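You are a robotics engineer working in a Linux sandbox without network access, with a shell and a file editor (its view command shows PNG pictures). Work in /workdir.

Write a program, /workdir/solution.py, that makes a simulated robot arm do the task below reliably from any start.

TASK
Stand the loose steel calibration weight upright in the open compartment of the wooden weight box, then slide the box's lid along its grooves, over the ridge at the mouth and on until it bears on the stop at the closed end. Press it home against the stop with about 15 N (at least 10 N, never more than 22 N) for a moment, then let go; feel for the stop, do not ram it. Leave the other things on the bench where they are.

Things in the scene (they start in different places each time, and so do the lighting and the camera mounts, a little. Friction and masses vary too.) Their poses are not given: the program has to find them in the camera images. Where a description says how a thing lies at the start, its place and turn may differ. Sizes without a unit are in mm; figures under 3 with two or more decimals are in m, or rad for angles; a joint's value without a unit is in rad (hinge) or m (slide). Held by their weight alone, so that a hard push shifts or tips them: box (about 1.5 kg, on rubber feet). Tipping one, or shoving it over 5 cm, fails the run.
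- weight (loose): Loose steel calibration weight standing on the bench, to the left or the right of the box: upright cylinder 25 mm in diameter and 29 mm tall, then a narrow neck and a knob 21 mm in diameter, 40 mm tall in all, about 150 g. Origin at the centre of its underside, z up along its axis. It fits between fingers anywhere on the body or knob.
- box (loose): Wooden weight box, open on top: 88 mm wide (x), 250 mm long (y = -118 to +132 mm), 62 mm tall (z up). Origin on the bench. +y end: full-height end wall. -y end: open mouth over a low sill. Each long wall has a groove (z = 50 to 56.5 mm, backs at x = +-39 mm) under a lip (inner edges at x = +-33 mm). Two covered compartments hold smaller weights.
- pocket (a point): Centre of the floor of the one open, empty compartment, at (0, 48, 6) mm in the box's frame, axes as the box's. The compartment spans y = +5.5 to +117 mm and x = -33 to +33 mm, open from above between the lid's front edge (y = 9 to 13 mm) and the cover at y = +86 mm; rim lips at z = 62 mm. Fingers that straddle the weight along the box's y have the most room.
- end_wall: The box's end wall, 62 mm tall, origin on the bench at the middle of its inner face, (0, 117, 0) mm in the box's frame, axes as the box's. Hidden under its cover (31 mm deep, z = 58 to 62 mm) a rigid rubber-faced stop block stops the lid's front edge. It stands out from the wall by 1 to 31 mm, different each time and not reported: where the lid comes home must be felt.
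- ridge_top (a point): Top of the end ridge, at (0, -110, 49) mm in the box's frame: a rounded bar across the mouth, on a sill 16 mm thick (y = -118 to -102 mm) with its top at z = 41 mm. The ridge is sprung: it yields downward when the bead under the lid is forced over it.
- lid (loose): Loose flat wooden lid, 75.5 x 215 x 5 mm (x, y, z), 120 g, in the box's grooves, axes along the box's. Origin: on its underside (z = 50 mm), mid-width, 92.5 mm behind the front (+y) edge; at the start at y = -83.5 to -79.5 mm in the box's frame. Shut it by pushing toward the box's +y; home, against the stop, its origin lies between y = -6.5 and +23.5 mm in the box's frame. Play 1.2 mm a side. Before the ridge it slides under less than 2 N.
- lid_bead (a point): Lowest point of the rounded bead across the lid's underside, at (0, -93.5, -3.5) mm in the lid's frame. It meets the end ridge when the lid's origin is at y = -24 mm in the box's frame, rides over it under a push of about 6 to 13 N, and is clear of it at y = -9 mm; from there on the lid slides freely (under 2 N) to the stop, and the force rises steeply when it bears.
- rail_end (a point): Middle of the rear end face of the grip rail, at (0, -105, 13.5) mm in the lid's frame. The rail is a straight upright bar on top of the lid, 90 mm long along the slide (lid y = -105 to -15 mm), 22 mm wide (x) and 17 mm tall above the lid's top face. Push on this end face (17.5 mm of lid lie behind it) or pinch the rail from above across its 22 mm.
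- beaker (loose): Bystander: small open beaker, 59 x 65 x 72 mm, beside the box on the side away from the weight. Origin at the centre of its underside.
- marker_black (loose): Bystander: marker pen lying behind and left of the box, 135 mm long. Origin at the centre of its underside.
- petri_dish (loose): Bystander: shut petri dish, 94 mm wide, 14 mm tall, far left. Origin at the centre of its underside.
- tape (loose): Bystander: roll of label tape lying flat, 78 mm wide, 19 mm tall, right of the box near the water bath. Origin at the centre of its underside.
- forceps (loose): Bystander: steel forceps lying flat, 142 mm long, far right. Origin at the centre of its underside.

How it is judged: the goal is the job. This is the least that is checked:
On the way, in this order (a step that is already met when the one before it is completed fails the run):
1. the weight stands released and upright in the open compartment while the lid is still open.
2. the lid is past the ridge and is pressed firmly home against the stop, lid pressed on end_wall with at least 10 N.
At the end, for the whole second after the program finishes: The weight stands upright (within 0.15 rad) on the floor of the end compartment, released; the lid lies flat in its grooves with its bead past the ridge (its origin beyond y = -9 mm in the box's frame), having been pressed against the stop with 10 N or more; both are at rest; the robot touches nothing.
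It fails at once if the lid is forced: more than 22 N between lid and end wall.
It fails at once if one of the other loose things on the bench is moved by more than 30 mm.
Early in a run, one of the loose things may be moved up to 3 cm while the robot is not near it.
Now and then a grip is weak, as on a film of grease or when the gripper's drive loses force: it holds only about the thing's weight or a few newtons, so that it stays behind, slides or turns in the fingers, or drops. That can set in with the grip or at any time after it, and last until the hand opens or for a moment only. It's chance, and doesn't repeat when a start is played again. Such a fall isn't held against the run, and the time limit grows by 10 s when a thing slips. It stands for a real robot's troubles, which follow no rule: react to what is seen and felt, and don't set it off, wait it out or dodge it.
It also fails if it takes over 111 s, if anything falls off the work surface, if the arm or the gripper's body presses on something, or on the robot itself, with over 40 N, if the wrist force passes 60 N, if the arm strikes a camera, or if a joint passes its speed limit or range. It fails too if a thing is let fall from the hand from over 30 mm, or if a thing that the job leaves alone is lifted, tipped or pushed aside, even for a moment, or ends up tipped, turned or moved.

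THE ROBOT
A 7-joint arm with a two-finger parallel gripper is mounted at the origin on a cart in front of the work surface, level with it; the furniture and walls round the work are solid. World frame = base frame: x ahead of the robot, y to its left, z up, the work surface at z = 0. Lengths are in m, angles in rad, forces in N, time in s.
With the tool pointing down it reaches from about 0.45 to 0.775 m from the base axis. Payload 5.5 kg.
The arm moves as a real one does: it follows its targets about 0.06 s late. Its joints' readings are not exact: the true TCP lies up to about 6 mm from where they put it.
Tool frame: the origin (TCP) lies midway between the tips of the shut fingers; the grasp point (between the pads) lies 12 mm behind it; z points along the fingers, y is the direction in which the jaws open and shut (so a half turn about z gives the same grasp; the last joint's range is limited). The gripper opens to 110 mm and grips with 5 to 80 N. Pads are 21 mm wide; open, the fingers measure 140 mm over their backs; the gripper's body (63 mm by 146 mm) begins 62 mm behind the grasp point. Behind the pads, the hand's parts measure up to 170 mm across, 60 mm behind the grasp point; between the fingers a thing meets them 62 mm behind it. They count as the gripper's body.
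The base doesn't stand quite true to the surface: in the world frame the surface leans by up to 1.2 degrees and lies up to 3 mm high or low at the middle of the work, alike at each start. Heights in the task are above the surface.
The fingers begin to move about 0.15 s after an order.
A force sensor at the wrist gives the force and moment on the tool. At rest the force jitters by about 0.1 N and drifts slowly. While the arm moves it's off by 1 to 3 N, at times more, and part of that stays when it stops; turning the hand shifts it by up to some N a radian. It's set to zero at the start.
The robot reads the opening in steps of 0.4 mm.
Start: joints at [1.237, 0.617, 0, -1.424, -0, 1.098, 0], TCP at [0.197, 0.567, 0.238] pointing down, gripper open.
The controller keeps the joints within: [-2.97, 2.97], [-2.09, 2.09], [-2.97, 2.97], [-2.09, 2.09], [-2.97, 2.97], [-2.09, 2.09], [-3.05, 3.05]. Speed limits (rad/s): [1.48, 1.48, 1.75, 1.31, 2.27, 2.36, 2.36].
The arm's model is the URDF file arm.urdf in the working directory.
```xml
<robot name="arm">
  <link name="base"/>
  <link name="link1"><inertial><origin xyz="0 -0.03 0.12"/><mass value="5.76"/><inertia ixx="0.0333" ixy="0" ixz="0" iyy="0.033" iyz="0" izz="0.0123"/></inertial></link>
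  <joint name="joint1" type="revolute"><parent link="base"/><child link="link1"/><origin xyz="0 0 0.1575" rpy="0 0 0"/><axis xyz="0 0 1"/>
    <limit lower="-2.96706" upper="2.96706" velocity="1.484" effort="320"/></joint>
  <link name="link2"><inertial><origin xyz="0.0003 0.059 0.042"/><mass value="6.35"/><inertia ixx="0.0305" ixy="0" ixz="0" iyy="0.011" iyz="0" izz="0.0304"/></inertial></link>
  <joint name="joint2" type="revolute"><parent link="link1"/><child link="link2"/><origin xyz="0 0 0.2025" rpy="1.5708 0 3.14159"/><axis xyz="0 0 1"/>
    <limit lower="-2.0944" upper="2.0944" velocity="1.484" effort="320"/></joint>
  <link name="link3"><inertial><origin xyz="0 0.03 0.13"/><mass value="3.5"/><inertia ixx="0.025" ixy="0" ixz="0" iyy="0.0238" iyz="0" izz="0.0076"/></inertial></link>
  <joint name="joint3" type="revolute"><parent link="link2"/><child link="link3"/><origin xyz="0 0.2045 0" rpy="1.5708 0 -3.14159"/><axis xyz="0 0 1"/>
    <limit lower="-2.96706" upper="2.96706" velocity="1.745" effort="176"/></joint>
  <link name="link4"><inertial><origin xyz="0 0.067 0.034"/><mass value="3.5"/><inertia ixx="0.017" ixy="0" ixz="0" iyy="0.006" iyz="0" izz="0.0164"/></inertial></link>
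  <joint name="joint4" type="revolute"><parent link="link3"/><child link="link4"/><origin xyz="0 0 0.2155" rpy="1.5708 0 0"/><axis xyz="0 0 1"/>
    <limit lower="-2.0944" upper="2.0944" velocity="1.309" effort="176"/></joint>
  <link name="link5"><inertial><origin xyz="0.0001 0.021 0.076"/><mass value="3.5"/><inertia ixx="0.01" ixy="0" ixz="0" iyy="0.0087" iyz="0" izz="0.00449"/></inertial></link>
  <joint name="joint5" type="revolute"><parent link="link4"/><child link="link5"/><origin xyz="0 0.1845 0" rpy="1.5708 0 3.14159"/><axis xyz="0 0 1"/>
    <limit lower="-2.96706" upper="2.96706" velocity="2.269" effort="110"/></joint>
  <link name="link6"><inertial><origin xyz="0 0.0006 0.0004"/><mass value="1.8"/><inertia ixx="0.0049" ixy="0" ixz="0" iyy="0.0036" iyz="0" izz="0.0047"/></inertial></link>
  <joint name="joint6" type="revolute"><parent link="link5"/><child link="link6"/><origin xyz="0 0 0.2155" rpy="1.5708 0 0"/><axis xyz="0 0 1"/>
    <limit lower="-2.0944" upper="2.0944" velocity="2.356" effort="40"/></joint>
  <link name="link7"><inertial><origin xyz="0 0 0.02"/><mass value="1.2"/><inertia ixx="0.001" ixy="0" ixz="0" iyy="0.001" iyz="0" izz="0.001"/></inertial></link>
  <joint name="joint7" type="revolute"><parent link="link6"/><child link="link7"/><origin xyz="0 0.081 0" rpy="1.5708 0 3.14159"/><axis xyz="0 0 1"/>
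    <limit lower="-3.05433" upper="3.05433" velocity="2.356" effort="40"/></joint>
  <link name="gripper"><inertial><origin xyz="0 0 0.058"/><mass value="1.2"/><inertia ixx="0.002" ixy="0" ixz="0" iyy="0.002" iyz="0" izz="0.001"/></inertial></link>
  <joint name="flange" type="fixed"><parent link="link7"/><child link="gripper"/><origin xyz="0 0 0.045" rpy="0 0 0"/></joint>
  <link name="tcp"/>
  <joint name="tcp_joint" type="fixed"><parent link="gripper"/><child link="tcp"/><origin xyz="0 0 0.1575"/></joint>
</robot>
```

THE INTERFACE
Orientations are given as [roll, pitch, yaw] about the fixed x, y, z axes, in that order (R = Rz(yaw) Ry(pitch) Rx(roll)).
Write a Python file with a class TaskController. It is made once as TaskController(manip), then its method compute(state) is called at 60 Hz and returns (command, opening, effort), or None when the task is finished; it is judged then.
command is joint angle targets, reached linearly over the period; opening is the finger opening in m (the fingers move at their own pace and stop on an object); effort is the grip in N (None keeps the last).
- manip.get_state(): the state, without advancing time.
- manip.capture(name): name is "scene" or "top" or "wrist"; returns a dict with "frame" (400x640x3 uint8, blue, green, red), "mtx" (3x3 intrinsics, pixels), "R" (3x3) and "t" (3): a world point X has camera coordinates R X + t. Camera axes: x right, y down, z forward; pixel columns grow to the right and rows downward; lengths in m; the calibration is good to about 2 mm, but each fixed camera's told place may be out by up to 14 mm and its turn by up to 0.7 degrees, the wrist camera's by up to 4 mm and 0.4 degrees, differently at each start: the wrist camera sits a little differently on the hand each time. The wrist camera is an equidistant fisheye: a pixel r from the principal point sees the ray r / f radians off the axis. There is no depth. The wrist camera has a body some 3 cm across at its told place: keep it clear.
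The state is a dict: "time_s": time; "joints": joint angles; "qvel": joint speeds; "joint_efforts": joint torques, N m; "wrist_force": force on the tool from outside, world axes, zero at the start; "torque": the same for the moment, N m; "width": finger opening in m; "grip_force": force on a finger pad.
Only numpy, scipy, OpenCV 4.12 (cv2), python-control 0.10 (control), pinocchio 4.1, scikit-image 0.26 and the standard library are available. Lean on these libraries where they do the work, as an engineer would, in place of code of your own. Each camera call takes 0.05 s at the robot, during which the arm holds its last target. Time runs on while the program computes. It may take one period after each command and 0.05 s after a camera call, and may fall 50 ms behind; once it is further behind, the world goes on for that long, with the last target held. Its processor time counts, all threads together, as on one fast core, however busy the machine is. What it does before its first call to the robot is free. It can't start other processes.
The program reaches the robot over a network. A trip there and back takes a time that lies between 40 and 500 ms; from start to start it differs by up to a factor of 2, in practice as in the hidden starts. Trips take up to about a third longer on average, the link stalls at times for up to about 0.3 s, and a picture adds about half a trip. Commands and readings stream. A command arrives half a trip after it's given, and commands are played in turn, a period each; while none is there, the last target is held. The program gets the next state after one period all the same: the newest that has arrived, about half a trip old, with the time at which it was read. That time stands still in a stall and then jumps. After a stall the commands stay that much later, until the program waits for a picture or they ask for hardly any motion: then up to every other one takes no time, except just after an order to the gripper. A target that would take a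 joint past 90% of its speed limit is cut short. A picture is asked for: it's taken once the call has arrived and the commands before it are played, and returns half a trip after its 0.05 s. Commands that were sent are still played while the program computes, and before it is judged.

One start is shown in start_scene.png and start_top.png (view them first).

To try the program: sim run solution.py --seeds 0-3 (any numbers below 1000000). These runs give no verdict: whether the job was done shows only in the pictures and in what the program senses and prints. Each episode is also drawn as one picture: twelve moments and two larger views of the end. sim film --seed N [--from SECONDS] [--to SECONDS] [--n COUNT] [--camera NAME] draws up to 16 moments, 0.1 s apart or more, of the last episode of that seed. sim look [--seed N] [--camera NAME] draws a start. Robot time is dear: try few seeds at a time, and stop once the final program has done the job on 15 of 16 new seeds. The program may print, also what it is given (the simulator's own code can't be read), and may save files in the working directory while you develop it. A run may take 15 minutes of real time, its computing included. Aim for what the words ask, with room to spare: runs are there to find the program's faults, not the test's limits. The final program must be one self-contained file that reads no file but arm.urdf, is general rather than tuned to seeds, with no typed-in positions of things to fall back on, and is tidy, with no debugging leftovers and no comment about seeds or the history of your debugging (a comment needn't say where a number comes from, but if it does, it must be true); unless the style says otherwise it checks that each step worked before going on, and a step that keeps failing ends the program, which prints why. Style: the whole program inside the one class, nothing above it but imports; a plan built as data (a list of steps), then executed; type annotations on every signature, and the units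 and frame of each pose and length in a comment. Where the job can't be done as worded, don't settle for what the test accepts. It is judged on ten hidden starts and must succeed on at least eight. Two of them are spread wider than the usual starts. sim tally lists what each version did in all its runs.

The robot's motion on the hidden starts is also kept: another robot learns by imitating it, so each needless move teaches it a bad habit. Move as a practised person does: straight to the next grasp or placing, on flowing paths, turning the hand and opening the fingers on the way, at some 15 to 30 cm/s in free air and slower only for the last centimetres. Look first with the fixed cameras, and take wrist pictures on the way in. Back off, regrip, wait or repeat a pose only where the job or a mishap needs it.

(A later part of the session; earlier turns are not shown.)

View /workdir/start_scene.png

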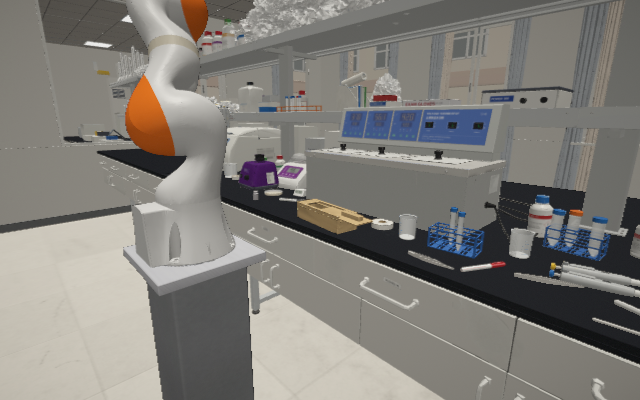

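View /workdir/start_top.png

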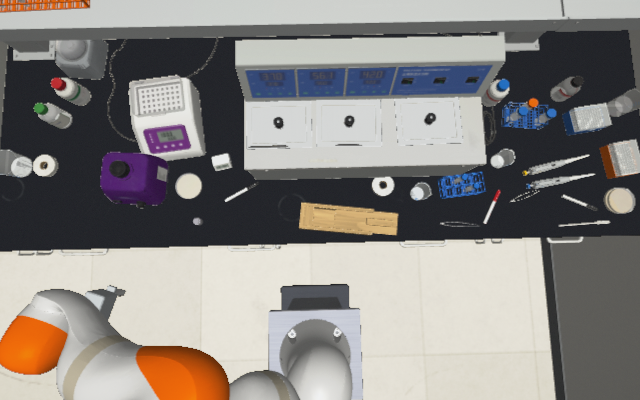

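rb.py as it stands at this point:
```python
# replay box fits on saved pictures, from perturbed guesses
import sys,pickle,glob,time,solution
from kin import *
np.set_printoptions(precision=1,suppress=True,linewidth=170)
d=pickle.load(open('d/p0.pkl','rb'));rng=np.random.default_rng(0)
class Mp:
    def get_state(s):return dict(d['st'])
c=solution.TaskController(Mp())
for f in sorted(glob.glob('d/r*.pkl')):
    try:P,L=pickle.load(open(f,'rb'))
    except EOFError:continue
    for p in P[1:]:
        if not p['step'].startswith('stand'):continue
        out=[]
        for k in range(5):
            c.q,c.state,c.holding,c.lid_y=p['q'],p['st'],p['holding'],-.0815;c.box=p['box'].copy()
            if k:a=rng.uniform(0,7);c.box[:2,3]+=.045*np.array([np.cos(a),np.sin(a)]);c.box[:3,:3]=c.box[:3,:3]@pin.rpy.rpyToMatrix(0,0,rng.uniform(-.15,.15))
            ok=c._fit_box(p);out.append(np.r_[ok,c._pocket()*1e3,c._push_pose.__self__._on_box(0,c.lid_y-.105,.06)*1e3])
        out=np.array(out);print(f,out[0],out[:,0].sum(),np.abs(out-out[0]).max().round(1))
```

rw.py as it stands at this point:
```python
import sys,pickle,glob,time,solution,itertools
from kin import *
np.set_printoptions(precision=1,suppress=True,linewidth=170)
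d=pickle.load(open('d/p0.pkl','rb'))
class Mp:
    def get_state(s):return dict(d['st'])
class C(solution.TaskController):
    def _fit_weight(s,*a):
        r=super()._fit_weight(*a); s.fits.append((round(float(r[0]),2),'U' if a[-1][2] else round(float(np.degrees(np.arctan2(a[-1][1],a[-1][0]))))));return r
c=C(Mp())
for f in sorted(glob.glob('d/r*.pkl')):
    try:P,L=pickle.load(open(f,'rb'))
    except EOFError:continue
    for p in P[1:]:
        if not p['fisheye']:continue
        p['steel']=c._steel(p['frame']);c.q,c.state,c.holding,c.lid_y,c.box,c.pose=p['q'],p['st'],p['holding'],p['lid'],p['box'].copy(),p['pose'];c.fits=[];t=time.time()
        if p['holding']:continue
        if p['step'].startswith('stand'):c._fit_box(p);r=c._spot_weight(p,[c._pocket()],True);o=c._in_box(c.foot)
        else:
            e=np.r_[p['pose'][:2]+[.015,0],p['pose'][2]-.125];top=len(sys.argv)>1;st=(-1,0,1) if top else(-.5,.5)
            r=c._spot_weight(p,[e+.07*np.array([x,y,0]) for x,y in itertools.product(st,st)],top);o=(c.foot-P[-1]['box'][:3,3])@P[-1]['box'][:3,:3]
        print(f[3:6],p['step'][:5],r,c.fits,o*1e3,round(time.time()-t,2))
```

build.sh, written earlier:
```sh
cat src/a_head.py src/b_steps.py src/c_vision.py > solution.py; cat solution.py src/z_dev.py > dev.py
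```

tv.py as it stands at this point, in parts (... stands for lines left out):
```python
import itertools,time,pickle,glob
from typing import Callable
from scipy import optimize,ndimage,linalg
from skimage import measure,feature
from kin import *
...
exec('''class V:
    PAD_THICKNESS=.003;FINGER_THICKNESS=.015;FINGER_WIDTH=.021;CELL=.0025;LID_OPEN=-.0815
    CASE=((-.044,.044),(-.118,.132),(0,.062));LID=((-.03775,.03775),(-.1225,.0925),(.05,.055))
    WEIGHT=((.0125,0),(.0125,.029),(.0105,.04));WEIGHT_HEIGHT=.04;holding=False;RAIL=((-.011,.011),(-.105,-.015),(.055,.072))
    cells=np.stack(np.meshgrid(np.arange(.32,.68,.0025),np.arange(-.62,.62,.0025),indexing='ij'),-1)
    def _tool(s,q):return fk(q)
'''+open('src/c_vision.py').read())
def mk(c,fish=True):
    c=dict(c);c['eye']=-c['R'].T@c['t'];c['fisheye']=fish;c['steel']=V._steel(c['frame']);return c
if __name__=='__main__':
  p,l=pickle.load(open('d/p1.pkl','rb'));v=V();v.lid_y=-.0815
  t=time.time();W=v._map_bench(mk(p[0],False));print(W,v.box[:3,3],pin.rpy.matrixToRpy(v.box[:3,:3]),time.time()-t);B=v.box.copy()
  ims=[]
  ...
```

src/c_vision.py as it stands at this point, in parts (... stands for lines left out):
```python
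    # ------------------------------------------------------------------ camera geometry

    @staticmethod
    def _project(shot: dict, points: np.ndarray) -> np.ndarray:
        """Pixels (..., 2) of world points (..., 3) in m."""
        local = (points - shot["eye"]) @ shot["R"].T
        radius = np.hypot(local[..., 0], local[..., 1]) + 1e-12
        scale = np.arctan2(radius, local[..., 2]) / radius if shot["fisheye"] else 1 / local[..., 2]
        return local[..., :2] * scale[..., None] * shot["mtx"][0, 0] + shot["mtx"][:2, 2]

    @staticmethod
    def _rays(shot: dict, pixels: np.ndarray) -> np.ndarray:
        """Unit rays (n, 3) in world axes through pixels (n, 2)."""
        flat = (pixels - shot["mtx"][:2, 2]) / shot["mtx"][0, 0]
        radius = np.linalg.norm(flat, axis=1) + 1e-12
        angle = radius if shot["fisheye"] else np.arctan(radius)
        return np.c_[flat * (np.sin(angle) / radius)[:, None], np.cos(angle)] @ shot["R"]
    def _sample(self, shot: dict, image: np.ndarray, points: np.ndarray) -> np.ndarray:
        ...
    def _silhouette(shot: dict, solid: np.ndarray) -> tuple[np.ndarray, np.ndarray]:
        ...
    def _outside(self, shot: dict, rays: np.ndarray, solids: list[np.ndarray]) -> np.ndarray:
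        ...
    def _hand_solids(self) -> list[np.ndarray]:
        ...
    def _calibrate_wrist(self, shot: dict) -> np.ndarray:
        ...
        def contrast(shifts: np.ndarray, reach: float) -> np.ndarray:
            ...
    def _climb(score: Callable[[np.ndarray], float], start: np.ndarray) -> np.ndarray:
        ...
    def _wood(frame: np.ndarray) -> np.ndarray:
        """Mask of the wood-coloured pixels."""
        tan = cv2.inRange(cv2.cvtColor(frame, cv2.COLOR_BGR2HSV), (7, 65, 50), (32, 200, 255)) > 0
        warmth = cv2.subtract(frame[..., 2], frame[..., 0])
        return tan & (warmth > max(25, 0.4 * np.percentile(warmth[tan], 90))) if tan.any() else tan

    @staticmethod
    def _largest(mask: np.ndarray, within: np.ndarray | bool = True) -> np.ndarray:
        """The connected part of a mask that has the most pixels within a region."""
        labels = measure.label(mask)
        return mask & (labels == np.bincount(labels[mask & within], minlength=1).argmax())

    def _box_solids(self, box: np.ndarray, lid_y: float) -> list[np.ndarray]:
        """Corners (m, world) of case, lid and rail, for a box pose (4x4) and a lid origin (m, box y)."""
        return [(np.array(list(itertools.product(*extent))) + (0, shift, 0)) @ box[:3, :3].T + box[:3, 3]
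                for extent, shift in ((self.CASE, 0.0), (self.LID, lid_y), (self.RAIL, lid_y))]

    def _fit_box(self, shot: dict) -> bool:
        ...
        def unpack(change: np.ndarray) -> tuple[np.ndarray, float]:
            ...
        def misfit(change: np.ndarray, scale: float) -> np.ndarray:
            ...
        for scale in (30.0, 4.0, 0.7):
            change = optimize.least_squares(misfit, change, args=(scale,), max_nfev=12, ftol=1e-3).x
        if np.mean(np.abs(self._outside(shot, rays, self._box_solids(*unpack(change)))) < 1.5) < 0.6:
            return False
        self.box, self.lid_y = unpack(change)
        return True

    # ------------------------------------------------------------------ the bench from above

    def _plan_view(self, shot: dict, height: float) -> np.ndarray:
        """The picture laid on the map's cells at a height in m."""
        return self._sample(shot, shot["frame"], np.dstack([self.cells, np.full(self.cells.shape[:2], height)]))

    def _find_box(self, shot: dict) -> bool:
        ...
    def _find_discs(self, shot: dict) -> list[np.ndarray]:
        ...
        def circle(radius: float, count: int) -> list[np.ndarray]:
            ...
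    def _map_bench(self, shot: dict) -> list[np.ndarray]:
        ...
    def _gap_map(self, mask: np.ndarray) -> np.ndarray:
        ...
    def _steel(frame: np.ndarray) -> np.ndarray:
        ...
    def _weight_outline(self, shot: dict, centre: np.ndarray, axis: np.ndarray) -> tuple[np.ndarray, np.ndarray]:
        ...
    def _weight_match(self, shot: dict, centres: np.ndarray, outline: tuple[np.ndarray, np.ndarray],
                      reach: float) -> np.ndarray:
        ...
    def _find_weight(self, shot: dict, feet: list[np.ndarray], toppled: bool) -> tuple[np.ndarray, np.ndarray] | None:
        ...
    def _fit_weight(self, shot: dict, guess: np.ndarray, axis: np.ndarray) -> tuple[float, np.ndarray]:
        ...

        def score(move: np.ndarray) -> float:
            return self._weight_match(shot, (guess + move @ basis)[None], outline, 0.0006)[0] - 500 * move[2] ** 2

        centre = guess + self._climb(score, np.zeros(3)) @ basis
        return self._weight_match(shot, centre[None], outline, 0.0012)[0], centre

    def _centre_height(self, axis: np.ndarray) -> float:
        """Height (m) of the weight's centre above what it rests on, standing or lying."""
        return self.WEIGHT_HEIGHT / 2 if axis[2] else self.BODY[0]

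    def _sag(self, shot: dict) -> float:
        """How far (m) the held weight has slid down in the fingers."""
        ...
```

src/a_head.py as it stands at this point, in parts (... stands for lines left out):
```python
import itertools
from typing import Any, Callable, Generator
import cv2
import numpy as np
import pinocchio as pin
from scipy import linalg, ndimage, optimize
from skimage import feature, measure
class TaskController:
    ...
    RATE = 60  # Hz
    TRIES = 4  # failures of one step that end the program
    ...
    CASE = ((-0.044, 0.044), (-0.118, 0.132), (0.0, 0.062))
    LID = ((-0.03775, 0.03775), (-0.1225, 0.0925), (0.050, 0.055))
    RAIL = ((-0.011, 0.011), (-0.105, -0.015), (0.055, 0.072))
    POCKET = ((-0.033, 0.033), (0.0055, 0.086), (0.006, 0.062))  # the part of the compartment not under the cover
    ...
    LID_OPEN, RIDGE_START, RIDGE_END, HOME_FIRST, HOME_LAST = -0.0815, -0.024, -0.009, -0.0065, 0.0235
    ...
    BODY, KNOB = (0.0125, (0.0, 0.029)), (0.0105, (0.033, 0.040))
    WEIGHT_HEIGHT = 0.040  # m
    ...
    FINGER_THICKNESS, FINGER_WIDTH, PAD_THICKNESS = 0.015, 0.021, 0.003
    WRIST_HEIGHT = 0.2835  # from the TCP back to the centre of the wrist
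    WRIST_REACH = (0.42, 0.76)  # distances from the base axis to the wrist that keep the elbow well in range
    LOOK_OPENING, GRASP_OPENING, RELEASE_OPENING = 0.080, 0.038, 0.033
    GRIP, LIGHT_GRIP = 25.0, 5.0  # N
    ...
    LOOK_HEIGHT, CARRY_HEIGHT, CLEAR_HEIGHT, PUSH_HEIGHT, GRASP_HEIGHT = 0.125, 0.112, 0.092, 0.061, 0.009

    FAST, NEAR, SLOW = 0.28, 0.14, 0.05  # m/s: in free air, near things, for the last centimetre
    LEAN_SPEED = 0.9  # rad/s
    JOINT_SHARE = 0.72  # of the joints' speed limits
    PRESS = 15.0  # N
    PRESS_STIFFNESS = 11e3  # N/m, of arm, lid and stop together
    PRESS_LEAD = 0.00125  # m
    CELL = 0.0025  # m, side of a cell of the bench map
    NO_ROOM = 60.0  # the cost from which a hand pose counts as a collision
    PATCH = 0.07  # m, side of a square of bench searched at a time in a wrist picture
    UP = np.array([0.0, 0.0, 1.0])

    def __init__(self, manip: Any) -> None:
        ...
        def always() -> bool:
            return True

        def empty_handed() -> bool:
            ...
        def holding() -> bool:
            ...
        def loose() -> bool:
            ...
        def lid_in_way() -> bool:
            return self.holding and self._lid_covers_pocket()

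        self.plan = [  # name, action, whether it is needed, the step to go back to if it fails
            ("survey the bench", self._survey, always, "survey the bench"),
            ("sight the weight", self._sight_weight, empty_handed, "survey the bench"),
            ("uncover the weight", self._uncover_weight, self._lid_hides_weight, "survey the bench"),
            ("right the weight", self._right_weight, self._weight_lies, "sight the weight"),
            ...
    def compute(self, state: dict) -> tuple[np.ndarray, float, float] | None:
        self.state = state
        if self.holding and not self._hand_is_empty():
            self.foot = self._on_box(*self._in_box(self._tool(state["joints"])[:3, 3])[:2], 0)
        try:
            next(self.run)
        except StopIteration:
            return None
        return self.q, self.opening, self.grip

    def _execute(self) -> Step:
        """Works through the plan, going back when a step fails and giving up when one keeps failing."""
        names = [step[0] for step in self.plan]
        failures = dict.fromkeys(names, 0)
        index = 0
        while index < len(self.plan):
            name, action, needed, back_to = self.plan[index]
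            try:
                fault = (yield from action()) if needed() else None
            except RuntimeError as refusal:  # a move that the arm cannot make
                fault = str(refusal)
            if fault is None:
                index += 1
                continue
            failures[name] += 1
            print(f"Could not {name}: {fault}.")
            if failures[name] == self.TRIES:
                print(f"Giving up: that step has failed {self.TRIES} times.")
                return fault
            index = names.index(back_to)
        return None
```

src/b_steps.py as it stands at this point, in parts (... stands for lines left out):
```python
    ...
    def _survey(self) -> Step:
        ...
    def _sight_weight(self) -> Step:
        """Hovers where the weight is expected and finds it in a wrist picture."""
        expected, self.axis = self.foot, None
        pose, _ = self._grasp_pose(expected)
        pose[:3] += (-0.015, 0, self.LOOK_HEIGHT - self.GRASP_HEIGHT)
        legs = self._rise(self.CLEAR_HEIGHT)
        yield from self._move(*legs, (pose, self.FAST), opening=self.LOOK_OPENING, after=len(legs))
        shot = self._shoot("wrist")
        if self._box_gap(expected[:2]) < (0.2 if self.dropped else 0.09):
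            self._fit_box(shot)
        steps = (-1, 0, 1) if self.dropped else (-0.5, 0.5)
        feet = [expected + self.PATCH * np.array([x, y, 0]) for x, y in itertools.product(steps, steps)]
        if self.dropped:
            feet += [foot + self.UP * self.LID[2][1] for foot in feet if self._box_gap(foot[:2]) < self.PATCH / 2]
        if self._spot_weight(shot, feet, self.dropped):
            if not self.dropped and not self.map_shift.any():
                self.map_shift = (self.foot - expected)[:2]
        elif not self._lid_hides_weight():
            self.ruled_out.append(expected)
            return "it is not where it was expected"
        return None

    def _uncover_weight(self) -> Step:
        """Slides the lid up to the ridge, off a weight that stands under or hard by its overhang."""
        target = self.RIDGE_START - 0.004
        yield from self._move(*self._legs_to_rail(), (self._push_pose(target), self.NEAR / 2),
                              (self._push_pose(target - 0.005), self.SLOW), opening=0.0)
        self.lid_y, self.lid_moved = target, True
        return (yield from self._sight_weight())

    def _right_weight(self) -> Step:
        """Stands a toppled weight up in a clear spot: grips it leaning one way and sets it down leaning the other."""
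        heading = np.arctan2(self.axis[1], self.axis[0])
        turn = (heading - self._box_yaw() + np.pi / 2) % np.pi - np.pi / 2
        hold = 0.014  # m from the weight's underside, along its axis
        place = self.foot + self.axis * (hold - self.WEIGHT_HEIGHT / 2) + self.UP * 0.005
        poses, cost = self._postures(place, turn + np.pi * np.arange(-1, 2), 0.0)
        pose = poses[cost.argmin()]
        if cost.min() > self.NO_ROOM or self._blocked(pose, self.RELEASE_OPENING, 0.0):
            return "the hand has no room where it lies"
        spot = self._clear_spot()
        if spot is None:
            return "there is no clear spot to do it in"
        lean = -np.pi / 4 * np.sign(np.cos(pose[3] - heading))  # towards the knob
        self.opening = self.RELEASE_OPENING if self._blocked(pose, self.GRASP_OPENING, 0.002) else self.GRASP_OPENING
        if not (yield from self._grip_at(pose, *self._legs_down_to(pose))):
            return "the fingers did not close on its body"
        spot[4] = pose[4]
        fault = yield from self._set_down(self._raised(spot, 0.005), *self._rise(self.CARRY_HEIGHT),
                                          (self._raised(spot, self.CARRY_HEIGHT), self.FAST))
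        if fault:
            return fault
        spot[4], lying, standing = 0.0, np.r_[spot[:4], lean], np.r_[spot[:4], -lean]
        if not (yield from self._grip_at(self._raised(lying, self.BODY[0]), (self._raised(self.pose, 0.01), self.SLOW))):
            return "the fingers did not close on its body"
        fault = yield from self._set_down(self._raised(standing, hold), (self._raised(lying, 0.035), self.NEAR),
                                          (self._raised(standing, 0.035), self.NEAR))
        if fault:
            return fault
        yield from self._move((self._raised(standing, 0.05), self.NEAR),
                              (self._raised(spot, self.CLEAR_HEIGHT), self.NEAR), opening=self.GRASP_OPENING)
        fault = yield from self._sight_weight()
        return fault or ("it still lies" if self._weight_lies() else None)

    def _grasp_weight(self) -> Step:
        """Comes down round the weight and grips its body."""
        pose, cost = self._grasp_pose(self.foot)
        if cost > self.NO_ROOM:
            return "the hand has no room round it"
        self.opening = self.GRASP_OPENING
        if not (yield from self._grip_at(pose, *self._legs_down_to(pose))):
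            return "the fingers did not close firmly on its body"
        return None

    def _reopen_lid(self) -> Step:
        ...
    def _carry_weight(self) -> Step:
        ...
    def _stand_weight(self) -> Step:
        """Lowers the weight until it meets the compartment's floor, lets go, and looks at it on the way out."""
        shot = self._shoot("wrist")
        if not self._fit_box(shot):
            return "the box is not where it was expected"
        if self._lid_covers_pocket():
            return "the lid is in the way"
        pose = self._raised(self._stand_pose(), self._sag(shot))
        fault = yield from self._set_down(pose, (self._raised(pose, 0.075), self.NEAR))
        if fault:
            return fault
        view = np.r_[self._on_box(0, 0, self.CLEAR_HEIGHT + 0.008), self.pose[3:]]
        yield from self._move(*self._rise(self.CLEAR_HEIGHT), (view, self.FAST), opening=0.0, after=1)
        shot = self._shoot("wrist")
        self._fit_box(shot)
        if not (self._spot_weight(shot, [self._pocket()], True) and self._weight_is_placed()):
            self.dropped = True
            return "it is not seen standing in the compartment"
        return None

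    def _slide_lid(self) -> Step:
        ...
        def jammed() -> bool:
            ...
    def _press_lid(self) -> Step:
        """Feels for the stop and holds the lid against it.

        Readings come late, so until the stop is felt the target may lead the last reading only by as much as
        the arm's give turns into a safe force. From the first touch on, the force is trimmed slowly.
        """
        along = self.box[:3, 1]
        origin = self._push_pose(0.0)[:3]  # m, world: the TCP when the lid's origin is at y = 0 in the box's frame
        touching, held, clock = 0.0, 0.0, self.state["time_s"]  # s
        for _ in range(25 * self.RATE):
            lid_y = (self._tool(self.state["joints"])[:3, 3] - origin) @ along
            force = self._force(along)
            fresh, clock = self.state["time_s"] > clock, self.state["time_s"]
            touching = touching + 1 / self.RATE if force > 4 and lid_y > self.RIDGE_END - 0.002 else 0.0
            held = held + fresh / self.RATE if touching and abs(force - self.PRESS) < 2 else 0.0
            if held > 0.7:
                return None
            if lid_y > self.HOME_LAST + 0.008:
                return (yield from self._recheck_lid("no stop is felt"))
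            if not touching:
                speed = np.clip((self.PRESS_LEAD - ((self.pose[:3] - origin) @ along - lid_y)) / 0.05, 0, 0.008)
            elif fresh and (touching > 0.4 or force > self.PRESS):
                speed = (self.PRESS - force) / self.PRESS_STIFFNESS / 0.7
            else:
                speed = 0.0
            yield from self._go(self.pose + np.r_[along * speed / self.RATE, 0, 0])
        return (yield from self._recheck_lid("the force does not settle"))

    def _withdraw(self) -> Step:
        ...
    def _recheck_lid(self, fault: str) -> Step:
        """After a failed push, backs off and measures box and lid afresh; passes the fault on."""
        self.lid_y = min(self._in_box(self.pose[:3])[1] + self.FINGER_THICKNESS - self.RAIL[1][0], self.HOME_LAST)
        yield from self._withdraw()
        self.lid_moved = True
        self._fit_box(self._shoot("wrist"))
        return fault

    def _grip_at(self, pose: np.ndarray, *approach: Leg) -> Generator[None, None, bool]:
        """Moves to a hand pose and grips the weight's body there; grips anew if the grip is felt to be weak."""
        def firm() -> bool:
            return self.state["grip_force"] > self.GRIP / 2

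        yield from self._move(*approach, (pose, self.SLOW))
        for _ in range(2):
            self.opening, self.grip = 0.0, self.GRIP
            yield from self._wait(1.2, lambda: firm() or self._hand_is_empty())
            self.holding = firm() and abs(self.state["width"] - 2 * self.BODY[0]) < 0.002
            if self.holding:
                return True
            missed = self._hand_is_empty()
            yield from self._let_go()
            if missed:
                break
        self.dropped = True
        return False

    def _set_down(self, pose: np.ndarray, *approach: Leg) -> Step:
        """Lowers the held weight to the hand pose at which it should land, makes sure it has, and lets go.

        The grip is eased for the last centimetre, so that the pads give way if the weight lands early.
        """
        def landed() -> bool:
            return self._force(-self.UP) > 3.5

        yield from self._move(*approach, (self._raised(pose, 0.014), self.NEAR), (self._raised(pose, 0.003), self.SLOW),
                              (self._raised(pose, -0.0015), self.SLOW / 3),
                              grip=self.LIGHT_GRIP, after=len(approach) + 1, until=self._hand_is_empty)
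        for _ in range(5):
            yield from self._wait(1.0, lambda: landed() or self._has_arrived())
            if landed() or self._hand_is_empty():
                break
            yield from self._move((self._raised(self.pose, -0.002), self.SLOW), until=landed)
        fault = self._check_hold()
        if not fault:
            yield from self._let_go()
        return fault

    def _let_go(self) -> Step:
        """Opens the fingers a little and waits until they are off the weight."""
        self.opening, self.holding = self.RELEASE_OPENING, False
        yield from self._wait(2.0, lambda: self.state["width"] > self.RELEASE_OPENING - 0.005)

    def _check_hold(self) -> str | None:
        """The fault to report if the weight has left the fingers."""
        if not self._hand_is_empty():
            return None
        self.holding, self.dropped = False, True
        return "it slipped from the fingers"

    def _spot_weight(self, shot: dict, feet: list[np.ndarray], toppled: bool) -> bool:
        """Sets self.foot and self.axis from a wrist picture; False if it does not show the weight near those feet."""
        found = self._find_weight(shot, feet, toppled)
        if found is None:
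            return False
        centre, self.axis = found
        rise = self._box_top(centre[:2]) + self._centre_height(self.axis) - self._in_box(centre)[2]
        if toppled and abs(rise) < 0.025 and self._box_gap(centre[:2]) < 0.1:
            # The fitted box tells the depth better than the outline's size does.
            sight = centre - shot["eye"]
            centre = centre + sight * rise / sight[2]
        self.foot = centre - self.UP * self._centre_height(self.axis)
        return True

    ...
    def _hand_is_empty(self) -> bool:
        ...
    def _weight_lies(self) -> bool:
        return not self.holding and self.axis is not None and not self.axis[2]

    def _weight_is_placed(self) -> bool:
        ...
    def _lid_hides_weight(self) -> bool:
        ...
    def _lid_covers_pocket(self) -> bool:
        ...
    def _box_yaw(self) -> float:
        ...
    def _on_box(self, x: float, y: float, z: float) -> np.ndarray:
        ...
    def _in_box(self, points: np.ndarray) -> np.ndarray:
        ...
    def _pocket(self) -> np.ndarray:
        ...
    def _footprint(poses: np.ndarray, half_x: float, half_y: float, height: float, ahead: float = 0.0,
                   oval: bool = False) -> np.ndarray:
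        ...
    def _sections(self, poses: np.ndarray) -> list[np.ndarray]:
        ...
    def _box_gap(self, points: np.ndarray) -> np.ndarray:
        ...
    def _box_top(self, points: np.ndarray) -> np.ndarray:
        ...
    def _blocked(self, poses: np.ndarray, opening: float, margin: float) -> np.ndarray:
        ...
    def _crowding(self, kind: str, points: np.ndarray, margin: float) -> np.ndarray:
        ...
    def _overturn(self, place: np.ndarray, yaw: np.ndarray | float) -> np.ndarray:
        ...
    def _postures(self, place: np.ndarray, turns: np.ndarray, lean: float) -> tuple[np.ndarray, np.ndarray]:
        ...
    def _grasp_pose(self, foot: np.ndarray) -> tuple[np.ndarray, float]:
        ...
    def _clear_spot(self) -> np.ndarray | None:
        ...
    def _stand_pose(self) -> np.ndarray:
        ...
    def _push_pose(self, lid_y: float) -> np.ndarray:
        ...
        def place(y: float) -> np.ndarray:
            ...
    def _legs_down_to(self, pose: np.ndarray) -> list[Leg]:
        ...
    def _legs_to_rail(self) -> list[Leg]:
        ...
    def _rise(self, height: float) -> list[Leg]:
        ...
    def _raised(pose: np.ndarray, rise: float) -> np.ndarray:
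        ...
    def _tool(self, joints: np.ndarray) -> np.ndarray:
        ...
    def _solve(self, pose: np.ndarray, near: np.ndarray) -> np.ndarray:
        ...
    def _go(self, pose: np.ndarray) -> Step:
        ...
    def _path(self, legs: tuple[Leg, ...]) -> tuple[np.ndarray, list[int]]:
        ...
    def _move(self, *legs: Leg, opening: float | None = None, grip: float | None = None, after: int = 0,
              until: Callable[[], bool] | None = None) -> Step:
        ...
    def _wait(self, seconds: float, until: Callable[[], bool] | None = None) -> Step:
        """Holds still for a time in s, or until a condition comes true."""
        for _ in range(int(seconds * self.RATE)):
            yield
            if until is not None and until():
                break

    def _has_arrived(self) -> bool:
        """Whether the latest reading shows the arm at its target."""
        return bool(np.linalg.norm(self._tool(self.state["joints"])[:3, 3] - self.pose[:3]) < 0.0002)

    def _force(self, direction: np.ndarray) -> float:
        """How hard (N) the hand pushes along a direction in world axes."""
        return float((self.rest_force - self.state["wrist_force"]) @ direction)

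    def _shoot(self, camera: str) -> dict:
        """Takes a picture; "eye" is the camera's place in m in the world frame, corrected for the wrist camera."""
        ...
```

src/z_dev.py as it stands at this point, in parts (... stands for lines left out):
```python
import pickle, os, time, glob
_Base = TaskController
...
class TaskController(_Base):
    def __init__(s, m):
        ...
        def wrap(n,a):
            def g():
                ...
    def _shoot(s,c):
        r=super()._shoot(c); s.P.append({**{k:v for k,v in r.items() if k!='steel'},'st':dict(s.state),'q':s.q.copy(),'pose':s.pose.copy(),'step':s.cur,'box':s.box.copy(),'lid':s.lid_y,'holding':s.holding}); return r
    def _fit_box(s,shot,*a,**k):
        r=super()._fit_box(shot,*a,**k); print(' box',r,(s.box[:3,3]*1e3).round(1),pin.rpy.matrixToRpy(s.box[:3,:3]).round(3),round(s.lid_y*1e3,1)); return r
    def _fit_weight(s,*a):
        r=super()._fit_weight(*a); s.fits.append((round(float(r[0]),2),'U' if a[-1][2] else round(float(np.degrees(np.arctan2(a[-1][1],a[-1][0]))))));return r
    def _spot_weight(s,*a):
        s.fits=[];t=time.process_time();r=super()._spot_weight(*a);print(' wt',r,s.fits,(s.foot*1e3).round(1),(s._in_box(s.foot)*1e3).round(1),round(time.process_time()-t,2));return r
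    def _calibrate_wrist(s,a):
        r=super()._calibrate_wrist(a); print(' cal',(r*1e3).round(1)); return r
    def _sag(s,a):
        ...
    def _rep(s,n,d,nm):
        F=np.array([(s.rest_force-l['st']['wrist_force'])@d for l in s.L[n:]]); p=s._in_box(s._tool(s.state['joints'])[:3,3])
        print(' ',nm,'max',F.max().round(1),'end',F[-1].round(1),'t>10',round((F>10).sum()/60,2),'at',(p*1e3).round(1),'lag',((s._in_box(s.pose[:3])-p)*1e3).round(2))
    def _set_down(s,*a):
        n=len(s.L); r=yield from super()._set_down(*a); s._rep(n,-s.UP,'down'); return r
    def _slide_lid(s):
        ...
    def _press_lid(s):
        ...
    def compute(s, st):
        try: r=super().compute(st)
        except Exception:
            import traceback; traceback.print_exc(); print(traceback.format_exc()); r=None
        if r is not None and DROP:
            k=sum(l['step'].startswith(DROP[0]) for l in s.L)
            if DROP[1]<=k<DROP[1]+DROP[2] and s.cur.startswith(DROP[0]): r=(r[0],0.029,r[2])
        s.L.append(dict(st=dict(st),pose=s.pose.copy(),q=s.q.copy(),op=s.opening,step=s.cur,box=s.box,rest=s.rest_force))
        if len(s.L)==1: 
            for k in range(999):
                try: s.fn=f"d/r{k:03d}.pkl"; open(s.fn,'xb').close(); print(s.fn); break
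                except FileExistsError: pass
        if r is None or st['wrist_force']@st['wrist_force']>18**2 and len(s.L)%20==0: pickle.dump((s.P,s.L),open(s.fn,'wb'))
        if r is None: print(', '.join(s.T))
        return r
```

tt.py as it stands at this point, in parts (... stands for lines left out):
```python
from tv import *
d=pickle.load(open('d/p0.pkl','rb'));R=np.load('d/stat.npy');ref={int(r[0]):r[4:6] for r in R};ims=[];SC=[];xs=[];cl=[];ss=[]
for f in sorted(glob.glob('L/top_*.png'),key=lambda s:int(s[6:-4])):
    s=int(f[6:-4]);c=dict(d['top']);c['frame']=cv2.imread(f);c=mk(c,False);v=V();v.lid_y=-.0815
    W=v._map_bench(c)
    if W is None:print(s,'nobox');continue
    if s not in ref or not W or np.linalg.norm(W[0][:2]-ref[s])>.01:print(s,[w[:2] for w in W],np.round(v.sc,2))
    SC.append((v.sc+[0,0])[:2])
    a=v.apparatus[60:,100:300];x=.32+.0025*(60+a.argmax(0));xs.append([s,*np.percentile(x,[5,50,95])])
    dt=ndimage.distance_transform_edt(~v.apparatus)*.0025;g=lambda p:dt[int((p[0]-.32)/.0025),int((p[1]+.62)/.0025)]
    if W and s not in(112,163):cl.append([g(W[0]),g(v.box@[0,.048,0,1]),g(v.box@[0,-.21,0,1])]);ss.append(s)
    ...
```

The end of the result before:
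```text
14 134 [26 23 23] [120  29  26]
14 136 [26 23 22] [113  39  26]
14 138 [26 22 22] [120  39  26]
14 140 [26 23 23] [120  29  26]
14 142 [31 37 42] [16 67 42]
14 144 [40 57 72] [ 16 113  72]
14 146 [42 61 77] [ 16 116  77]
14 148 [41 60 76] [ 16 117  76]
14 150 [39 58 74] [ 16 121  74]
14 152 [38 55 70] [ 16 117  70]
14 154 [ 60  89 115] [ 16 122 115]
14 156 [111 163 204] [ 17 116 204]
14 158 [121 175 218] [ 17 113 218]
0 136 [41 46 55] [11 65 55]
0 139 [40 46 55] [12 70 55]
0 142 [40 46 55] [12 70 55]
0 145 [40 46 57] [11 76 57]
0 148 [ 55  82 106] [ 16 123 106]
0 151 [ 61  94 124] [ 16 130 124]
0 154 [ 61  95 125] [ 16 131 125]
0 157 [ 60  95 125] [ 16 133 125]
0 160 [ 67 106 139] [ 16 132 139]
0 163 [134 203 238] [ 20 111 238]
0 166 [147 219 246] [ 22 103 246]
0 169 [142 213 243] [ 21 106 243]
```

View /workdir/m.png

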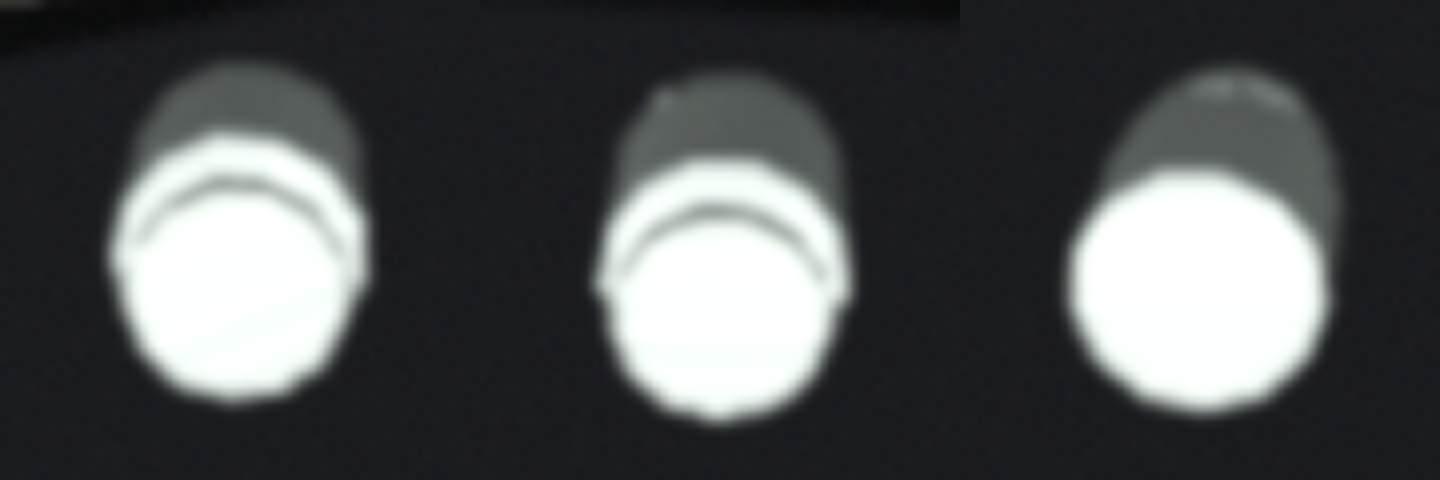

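```bash
cd /workdir; python - <<'E'
def rep(start,end,new):
    global s
    a=s.index(start);b=s.index(end,a) if end else len(s);s=s[:a]+new+s[b:]
def sub(a,b):
    global s
    assert a in s,a
    s=s.replace(a,b)
s=open('src/c_vision.py').read()
rep('        tan = cv2.inRange','    @staticmethod\n    def _largest','''        hsv = cv2.cvtColor(frame, cv2.COLOR_BGR2HSV)
        tan = cv2.inRange(hsv, (7, 65, 35), (32, 200, 255)) > 0
        if not tan.any():
            return tan
        warmth = cv2.subtract(frame[..., 2], frame[..., 0])
        lit = tan & (warmth > max(25, 0.4 * np.percentile(warmth[tan], 90)))
        # Wood in shade is as saturated as lit wood; the lens's glow round the box is not.
        shaded = tan & (warmth > 14) & (hsv[..., 1] > 0.9 * np.median(hsv[lit if lit.any() else tan, 1]))
        return lit | shaded

''')
rep('    def _box_solids','    # ------------------------------------------------------------------ the bench','''    def _box_solids(self, box: np.ndarray, lid_y: float, sides: bool = True) -> list[np.ndarray]:
        """Corners (m, world) of case, lid and rail, for a box pose (4x4) and a lid origin (m along its y)."""
        case = self.CASE if sides else (*self.CASE[:2], (self.CASE[2][1] - 0.001, self.CASE[2][1]))
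        return [(np.array(list(itertools.product(*extent))) + (0, shift, 0)) @ box[:3, :3].T + box[:3, 3]
                for extent, shift in ((case, 0.0), (self.LID, lid_y), (self.RAIL, lid_y))]

    def _wood_rim(self, shot: dict) -> np.ndarray:
        """Unit rays (world axes) along the outline of the wood where the box is expected."""
        expected = np.zeros(shot["frame"].shape[:2], np.uint8)
        corners = self._project(shot, np.vstack(self._box_solids(self.box, self.lid_y)))
        cv2.fillConvexPoly(expected, cv2.convexHull(corners.astype(np.int32)), 1)
        wood = ndimage.binary_fill_holes(self._largest(self._wood(shot["frame"]), expected > 0))
        warmth, kernel = shot["frame"][..., 2].astype(np.float32) - shot["frame"][..., 0], np.ones((5, 5), np.uint8)
        high, low = cv2.dilate(warmth, kernel), cv2.erode(warmth, kernel)
        rim = (cv2.morphologyEx(wood.astype(np.uint8), cv2.MORPH_GRADIENT, kernel) > 0) & (high - low > 12)
        contours = [line for line in measure.find_contours(warmth - (high + low) / 2, 0, mask=rim) if len(line) > 12]
        pixels = np.vstack(contours + [np.zeros((0, 2))])[:, ::-1]
        rays = self._rays(shot, pixels[::1 + len(pixels) // 400])
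        return rays[self._outside(shot, rays, self._hand_solids()) > 3] if shot["fisheye"] else rays

    def _fit_box(self, shot: dict) -> bool:
        """Refines self.box and self.lid_y on the wood's outline; False if they don't fit it."""
        rays = self._wood_rim(shot)
        if len(rays) < 60:
            return False
        # The guess and how far it may be out: x, y, z in m (world), roll, pitch, yaw in rad, the lid's place in m.
        guess = np.r_[self.box[:3, 3], pin.rpy.matrixToRpy(self.box[:3, :3]), self.lid_y]
        spread = np.array([0.03, 0.03, 0.005, 0.012, 0.012, 0.2, 0.01 if self.lid_moved or self.dropped else 0.002])
        if not shot["fisheye"]:
            spread[[2, 3, 4, 6]] = 1e-5  # too far off to tell height, slope or the lid's place

        def unpack(change: np.ndarray) -> tuple[np.ndarray, float]:
            x = guess + change * spread
            return pin.SE3(pin.rpy.rpyToMatrix(x[3:6]), x[:3]).homogeneous, x[6]

        def misfit(change: np.ndarray, sides: bool, scale: float) -> np.ndarray:
            off = self._outside(shot, rays, self._box_solids(*unpack(change), sides))
            return np.r_[np.sign(off) * scale * np.sqrt(np.log1p((off / scale) ** 2)), change]  # Cauchy loss, prior

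        fits = []
        for sides in (True, False):  # in deep shade the box's sides may not show as wood
            change = np.zeros(7)
            for scale in (30.0, 4.0, 0.7):
                change = optimize.least_squares(misfit, change, args=(sides, scale), max_nfev=12, ftol=1e-3).x
            fits.append((np.mean(np.abs(misfit(change, sides, 30.0)[:len(rays)]) < 1.5), change))
            if fits[-1][0] > 0.85:
                break
        share, change = max(fits, key=lambda fit: fit[0])
        if share > 0.6:
            self.box, self.lid_y = unpack(change)
        return bool(share > 0.6)

''')
sub('''    def _centre_height(''','''    def _is_upside_down(self, shot: dict, centre: np.ndarray) -> bool:
        """Whether a standing weight (centre in m, world) lacks the dark line of the neck below its top face."""
        back = shot["eye"] - centre
        slant = np.linalg.norm(back[:2]) / back[2]
        if slant < 0.2:
            return False  # seen from straight above, either end looks the same
        towards = np.r_[back[:2], 0] / np.linalg.norm(back[:2])
        line = centre + self.UP * self.WEIGHT_HEIGHT / 2 + towards * np.linspace(0.002, 0.014 + 0.016 * slant, 50)[:, None]
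        profile = self._sample(shot, shot["steel"], line[None])[0]
        return bool(np.max(profile - np.minimum.accumulate(profile)) < 0.05 * profile[0])

    def _centre_height(''')
open('src/c_vision.py','w').write(s)

s=open('src/a_head.py').read()
sub("25.0, 5.0","16.0, 5.0")
sub("self._weight_lies,","self._weight_is_toppled,")
sub("    PRESS_LEAD = 0.00125  # m","    PRESS_LEAD, LANDING_LEAD = 0.00125, 0.0006  # m, how far the target may run ahead when feeling for stop or floor")
open('src/a_head.py','w').write(s)

s=open('src/b_steps.py').read()
s=s.replace("_weight_lies","_weight_is_toppled")
sub("self.axis is not None and not self.axis[2]","self.axis is not None and self.axis[2] < 0.5")
sub('''        if self._spot_weight(shot, feet, self.dropped):
''','''        if self._spot_weight(shot, feet, self.dropped) and (not self.dropped or (yield from self._await_rest())):
''')
rep('    def _right_weight','    def _grasp_weight','''    def _right_weight(self) -> Step:
        """Takes a toppled weight to a clear spot and stands it up there in quarter turns.

        For each quarter turn the hand grips it leaning one way and sets it down leaning the other.
        """
        hold = 0.014  # m from the weight's underside to the fingertips, along its axis
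        if self.axis[2]:  # upside down
            tips, heights = 0.014, (self.WEIGHT_HEIGHT - hold, self.BODY[0], hold)  # m above the surface
            pose, cost = self._grasp_pose(self.foot + self.UP * (tips - self.GRASP_HEIGHT))
            lean = np.pi / 4
        else:
            tips, heights = 0.007, (self.BODY[0], hold)
            heading = np.arctan2(self.axis[1], self.axis[0])
            turns = (heading - self._box_yaw() + np.pi / 2) % np.pi - np.pi / 2 + np.pi * np.arange(-1, 2)
            place = self.foot + self.axis * (hold - self.WEIGHT_HEIGHT / 2) + self.UP * tips
            poses, costs = self._postures(place, turns, 0.0)
            pose, cost = poses[costs.argmin()], costs.min()
            lean = -np.pi / 4 * np.sign(np.cos(pose[3] - heading))  # first towards the knob
        spot = self._clear_spot()
        if spot is None or cost > self.NO_ROOM or self._blocked(pose, self.RELEASE_OPENING, 0.0):
            return "the hand has no room for it"

        def at_spot(height: float, angle: float) -> np.ndarray:
            return spot + (0, 0, height, 0, angle)

        self.opening = self.RELEASE_OPENING if self._blocked(pose, self.GRASP_OPENING, 0.002) else self.GRASP_OPENING
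        fault = (yield from self._grip_at(pose, *self._legs_down_to(pose))) or (yield from self._set_down(
            at_spot(tips, pose[4]), *self._rise(self.CARRY_HEIGHT), (at_spot(self.CARRY_HEIGHT, pose[4]), self.FAST)))
        for before, after in itertools.pairwise(heights):
            fault = fault or (yield from self._grip_at(at_spot(before, lean), (self._raised(self.pose, 0.01), self.SLOW)))
            fault = fault or (yield from self._set_down(at_spot(after, -lean), (at_spot(0.04, lean), self.NEAR),
                                                        (at_spot(0.04, -lean), self.NEAR)))
        yield from self._move((self._raised(self.pose, 0.035), self.NEAR),
                              (at_spot(self.CLEAR_HEIGHT, 0.0) if not fault else self._raised(self.pose, 0.04), self.NEAR))
        fault = fault or (yield from self._sight_weight())
        return fault or ("it is still not upright" if self._weight_is_toppled() else None)

''')
rep("        yield from self._move((self._raised(self.pose, 0.035)","        fault = fault or (yield from self._sight_weight())",'''        yield from self._move((self._raised(self.pose, 0.04), self.NEAR))
''')
sub('''        if not (yield from self._grip_at(pose, *self._legs_down_to(pose))):
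            return "the fingers did not close firmly on its body"
        return None
''','''        return (yield from self._grip_at(pose, *self._legs_down_to(pose)))
''')
sub("*approach: Leg) -> Generator[None, None, bool]:","*approach: Leg) -> Step:")
sub("                return True\n            missed","                return None\n            missed")
sub("        self.dropped = True\n        return False\n",'        self.dropped = True\n        return "the fingers did not close firmly on its body"\n')
sub('''        pose = self._raised(self._stand_pose(), self._sag(shot))
        fault = yield from self._set_down(pose, (self._raised(pose, 0.075), self.NEAR))
''','''        sag = self._sag(shot)
        if self.state["width"] < self.BODY[0] + self.KNOB[0]:
            sag = max(sag, self.KNOB[1][0] - self.GRASP_HEIGHT)
        pose = self._raised(self._stand_pose(), sag if sag < 0.004 else sag + 0.008)  # a slid weight is felt down
        fault = yield from self._set_down(pose, (self._raised(pose, 0.075 - sag), self.NEAR))
''')
rep('    def _set_down','    def _let_go','''    def _set_down(self, pose: np.ndarray, *approach: Leg) -> Step:
        """Lowers the held weight to the hand pose at which it should land, feels on down until it has, and lets go.

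        The grip is eased for the last centimetre, so that the pads give way if the weight lands early.
        """
        width = self.state["width"]

        def slipped() -> bool:
            return self.state["width"] < width - 0.002

        yield from self._move(*approach, (self._raised(pose, 0.014), self.NEAR), (self._raised(pose, 0.003), self.SLOW),
                              (self._raised(pose, -0.0015), self.SLOW / 3),
                              grip=self.LIGHT_GRIP, after=len(approach) + 1, until=slipped)
        for _ in range(15 * self.RATE):
            height = self._tool(self.state["joints"])[2, 3]
            if slipped():
                self.grip = self.GRIP
                yield from self._wait(0.3, self._hand_is_empty)
                return self._check_hold() or "it slid in the fingers"
            if self._force(-self.UP) > 3.5 and height < self.pose[2] + 0.003:
                return (yield from self._let_go())
            if height < pose[2] - 0.02:
                break
            speed = self._creep_speed(height - self.pose[2], self.LANDING_LEAD)
            yield from self._go(self._raised(self.pose, -speed / self.RATE))
        return "nothing is felt under it"

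    @staticmethod
    def _creep_speed(ahead: float, lead: float) -> float:
        """Speed (m/s) for a target that is ahead (m) of the last reading and may be no more than lead (m) ahead."""
        return float(np.clip((lead - ahead) / 0.05, 0, 0.008))

''')
sub("speed = np.clip((self.PRESS_LEAD - ((self.pose[:3] - origin) @ along - lid_y)) / 0.05, 0, 0.008)","speed = self._creep_speed((self.pose[:3] - origin) @ along - lid_y, self.PRESS_LEAD)")
rep('    def _has_arrived','    def _force','')
sub("if toppled and abs(rise) < 0.025 and self._box_gap(centre[:2]) < 0.1:","if toppled and abs(rise) < 0.025 and self._box_gap(centre[:2]) < 0:")
sub('''        rise = self._box_top(centre''','''        if self.dropped and self.axis[2] and self._is_upside_down(shot, centre):
            self.axis = -self.UP
        rise = self._box_top(centre''')
sub('''    def _spot_weight(''','''    def _await_rest(self) -> Generator[None, None, bool]:
        """Looks at a fallen weight again until it no longer rocks or rolls; False if it is lost from sight."""
        for _ in range(5):
            before = self.foot
            yield
            if not self._spot_weight(self._shoot("wrist"), [before], True):
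                break
            if np.linalg.norm((self.foot - before)[:2]) < 0.002:
                return True
        self.axis = None
        return False

    def _spot_weight(''')
open('src/b_steps.py','w').write(s)

s=open('src/z_dev.py').read()
sub("'holding':s.holding}); return r","'holding':s.holding})\n        if DROP and hasattr(s,'fn'): pickle.dump((s.P,[]),open(s.fn,'wb'))\n        return r")
sub("""            k=sum(l['step'].startswith(DROP[0]) for l in s.L)
            if DROP[1]<=k<DROP[1]+DROP[2] and s.cur.startswith(DROP[0]):""","""            k=len(s.L)-next((i for i,l in enumerate(s.L) if l['step'].startswith(DROP[0])),len(s.L)+99)
            if DROP[1]<=k<DROP[1]+DROP[2]:""")
sub("    def _calibrate_wrist","""    def _is_upside_down(s,*a):
        r=super()._is_upside_down(*a); print('  upside',r); return r
    def _sight_weight(s):
        r=yield from super()._sight_weight()
        if DROP and DROP[0]=='flip' and not s.dropped: s.dropped=True; s.axis=-s.UP
        return r
    def _calibrate_wrist""")
open('src/z_dev.py','w').write(s)
s=open('rw.py').read()
sub("o*1e3,","o*1e3,'UPSIDE' if r and c._is_upside_down(p,c.foot+[0,0,.02]) and c.axis[2] else '',")
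open('rw.py','w').write(s)
E
sh build.sh; python rb.py; python rw.py | cut -c1-30,90-200 | grep -c .;  python rw.py | grep -E 'UPSIDE|False'; sed -i 's/    W=v._map_bench(c)/    pass/' tt.py; python kt.py 0.022 | tail -18
```

```text
d/r000.pkl [   1.   465.7   63.9    3.9  527.9 -161.3   62.3] 5.0 0.0
d/r000.pkl [   1.   465.5   64.5    2.6  527.6 -160.6   61.7] 5.0 0.0
d/r001.pkl [   1.   437.5   43.5    4.4  448.6 -190.    62.6] 5.0 0.0
d/r001.pkl [   1.   437.5   43.9    3.6  448.7 -189.8   61.8] 5.0 0.0
d/r002.pkl [  1.  461.9 177.8   0.8 430.6 -54.1  59. ] 5.0 0.0
d/r002.pkl [  1.  462.  178.6  -0.2 430.6 -52.6  59.6] 5.0 0.1
d/r003.pkl [   1.   506.8   41.5    3.7  448.7 -185.9   60.8] 5.0 0.0
d/r003.pkl [   1.   506.9   42.9    2.1  448.6 -183.    62.1] 5.0 0.1
d/r004.pkl [   1.   490.4  -13.4    4.6  432.4 -239.5   61.8] 5.0 0.0
d/r004.pkl [   1.   490.6  -13.     3.4  432.6 -239.2   61.1] 5.0 0.0
d/r005.pkl [   1.   470.9   61.1    4.7  426.8 -168.9   61.4] 5.0 0.0
d/r005.pkl [   1.   471.5   61.9    2.5  426.5 -167.6   61.7] 5.0 0.0
d/r006.pkl [  1.  516.3 150.1   0.6 524.7 -82.7  59.5] 5.0 0.0
d/r006.pkl [  1.  516.4 150.2   0.6 525.1 -83.   58.6] 5.0 0.1
d/r007.pkl [   1.   457.8  -34.1    5.5  439.2 -264.4   63.6] 5.0 0.0
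d/r007.pkl [   1.   458.1  -33.7    4.6  439.6 -264.3   63.1] 5.0 0.1
d/r008.pkl [   1.   440.7   -6.6    4.8  453.2 -238.4   65.4] 5.0 0.1
d/r008.pkl [   1.   440.5   -6.1    4.2  453.  -238.1   65.1] 5.0 0.2
d/r009.pkl [   1.   503.5   28.5    4.3  454.3 -200.7   63.2] 5.0 0.0
d/r009.pkl [   1.   503.3   29.1    3.4  454.3 -199.9   62.4] 5.0 0.0
d/r010.pkl [   1.   474.5  -57.5    5.2  457.  -290.5   62.5] 5.0 0.0
d/r010.pkl [   1.   474.7  -56.8    4.3  457.1 -289.7   62.5] 5.0 0.0
d/r013.pkl [  1.  501.3 204.    1.4 463.1 -26.1  59. ] 5.0 0.0
d/r013.pkl [  1.  501.1 204.7   0.2 462.7 -24.9  59.3] 5.0 0.0
d/r014.pkl [  1.  471.3 161.6   2.  425.  -67.6  61.7] 5.0 0.0
d/r014.pkl [  1.  471.2 161.5   2.1 425.  -67.8  61.6] 5.0 0.0
d/r014.pkl [  1.  471.3 161.6   2.1 425.  -67.8  61.6] 5.0 0.0
d/r014.pkl [  1.  471.3 161.5   2.1 425.  -67.8  61.6] 5.0 0.0
38
007 sight False [(0.51, 'U'), (0.32, 'U')] [ 44.2 240.7   4.5]  0.02
011 sight False [(0.47, 'U'), (0.47, 'U')] [-56.7 231.9  -4.4]  0.02
013 sight False [(0.24, 'U'), (0.27, 'U')] [-56.4 232.3  -2.9]  0.01
014 sight True [(0.81, 'U'), (0.81, 'U')] [  41.  -508.5    1.9] UPSIDE 0.02
[134.     0.     0.    -1.13   0.12  -0.09  -0.     0.72   0.     0.61   2.06   0.38   2.98   4.25   2.63   7.75 194.34  25.13  11.56  66.57   1.73]
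[142.     0.     0.     0.    -0.    -0.     0.09   0.7    0.     0.27   2.05   0.46   2.87   4.25   2.75   3.32 231.89  61.47  45.05  17.44   1.75]
[143.     0.     0.    -0.61   0.24  -0.09  -0.     0.72   0.     0.4    2.05   0.33   2.82   4.05   2.57   3.32 168.68   2.6   22.81  82.24   7.39]
[163.     0.     1.    -1.05  -0.    -0.    -0.     0.73   0.     0.68   2.05   0.42   2.99   3.82   1.78  64.85 -31.15  19.37  30.73  40.12   1.1 ]
[187.     0.     0.     0.26  -0.    -0.    -0.     0.73   0.     0.9    2.05   0.53   2.98   4.15   3.05   3.95 277.28  73.74  56.34 124.89   1.38]
[196.     0.     0.    -0.26   0.24  -0.09   0.06   0.77   0.     0.87   2.05   0.3    3.04   2.58   1.63  31.01  90.08  -1.39  27.68  18.14  11.83]
[197.     1.     0.     0.79   0.06  -0.    -0.     0.78   0.     0.7    1.86   0.47   2.99   2.52   1.47  26.61   0.01  15.05  28.91  40.9    0.72]
seed turn hid yaw lean dlean pushlean v err q3 q4 q6min q7 Tlook Tcarry things box body wrist pushbody 0.1257178783416748
[[  0.     0.     0.    -1.13  -0.    -0.12  -0.06   0.58   0.     0.08   1.74   0.3    2.79   1.5    1.32   2.74 -31.15  -6.21  10.49  11.95   0.  ]
 [ 15.6    0.     0.    -0.65  -0.    -0.    -0.     0.7    0.     0.37   1.86   0.41   2.85   1.74   1.58   6.12  34.1   15.06  13.19  23.47   0.  ]
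 [141.     0.     0.     0.    -0.    -0.    -0.     0.72   0.     0.66   2.04   0.51   2.93   2.6    2.22   8.42 150.98  56.77  49.03  80.41   0.11]
 [203.4    1.     0.     0.44   0.12  -0.     0.06   0.78   0.     0.87   2.05   0.58   3.01   4.21   2.96  51.56 307.98 113.25 112.51 126.21   1.42]
 [219.     1.     1.     1.05   0.24   0.03   0.09   0.79   0.     1.06   2.07   0.64   3.04   4.4    3.38  71.19 378.13 155.82 167.47 140.56  15.06]]
[[ 0.43 -0.34  1.29  0.66  0.3   1.02  2.54  6.23  0.  ]
 [ 0.45 -0.28  1.38  0.74  0.41  1.13  2.68  6.84  0.  ]
 [ 0.47  0.22  4.63  0.75  0.48  1.23  2.86  8.05  0.  ]
 [ 0.49  0.38  4.87  0.78  0.58  1.45  2.94  9.99  0.  ]
 [ 0.51  0.44  5.07  0.8   0.73  2.01  3.   10.55  0.  ]]
```

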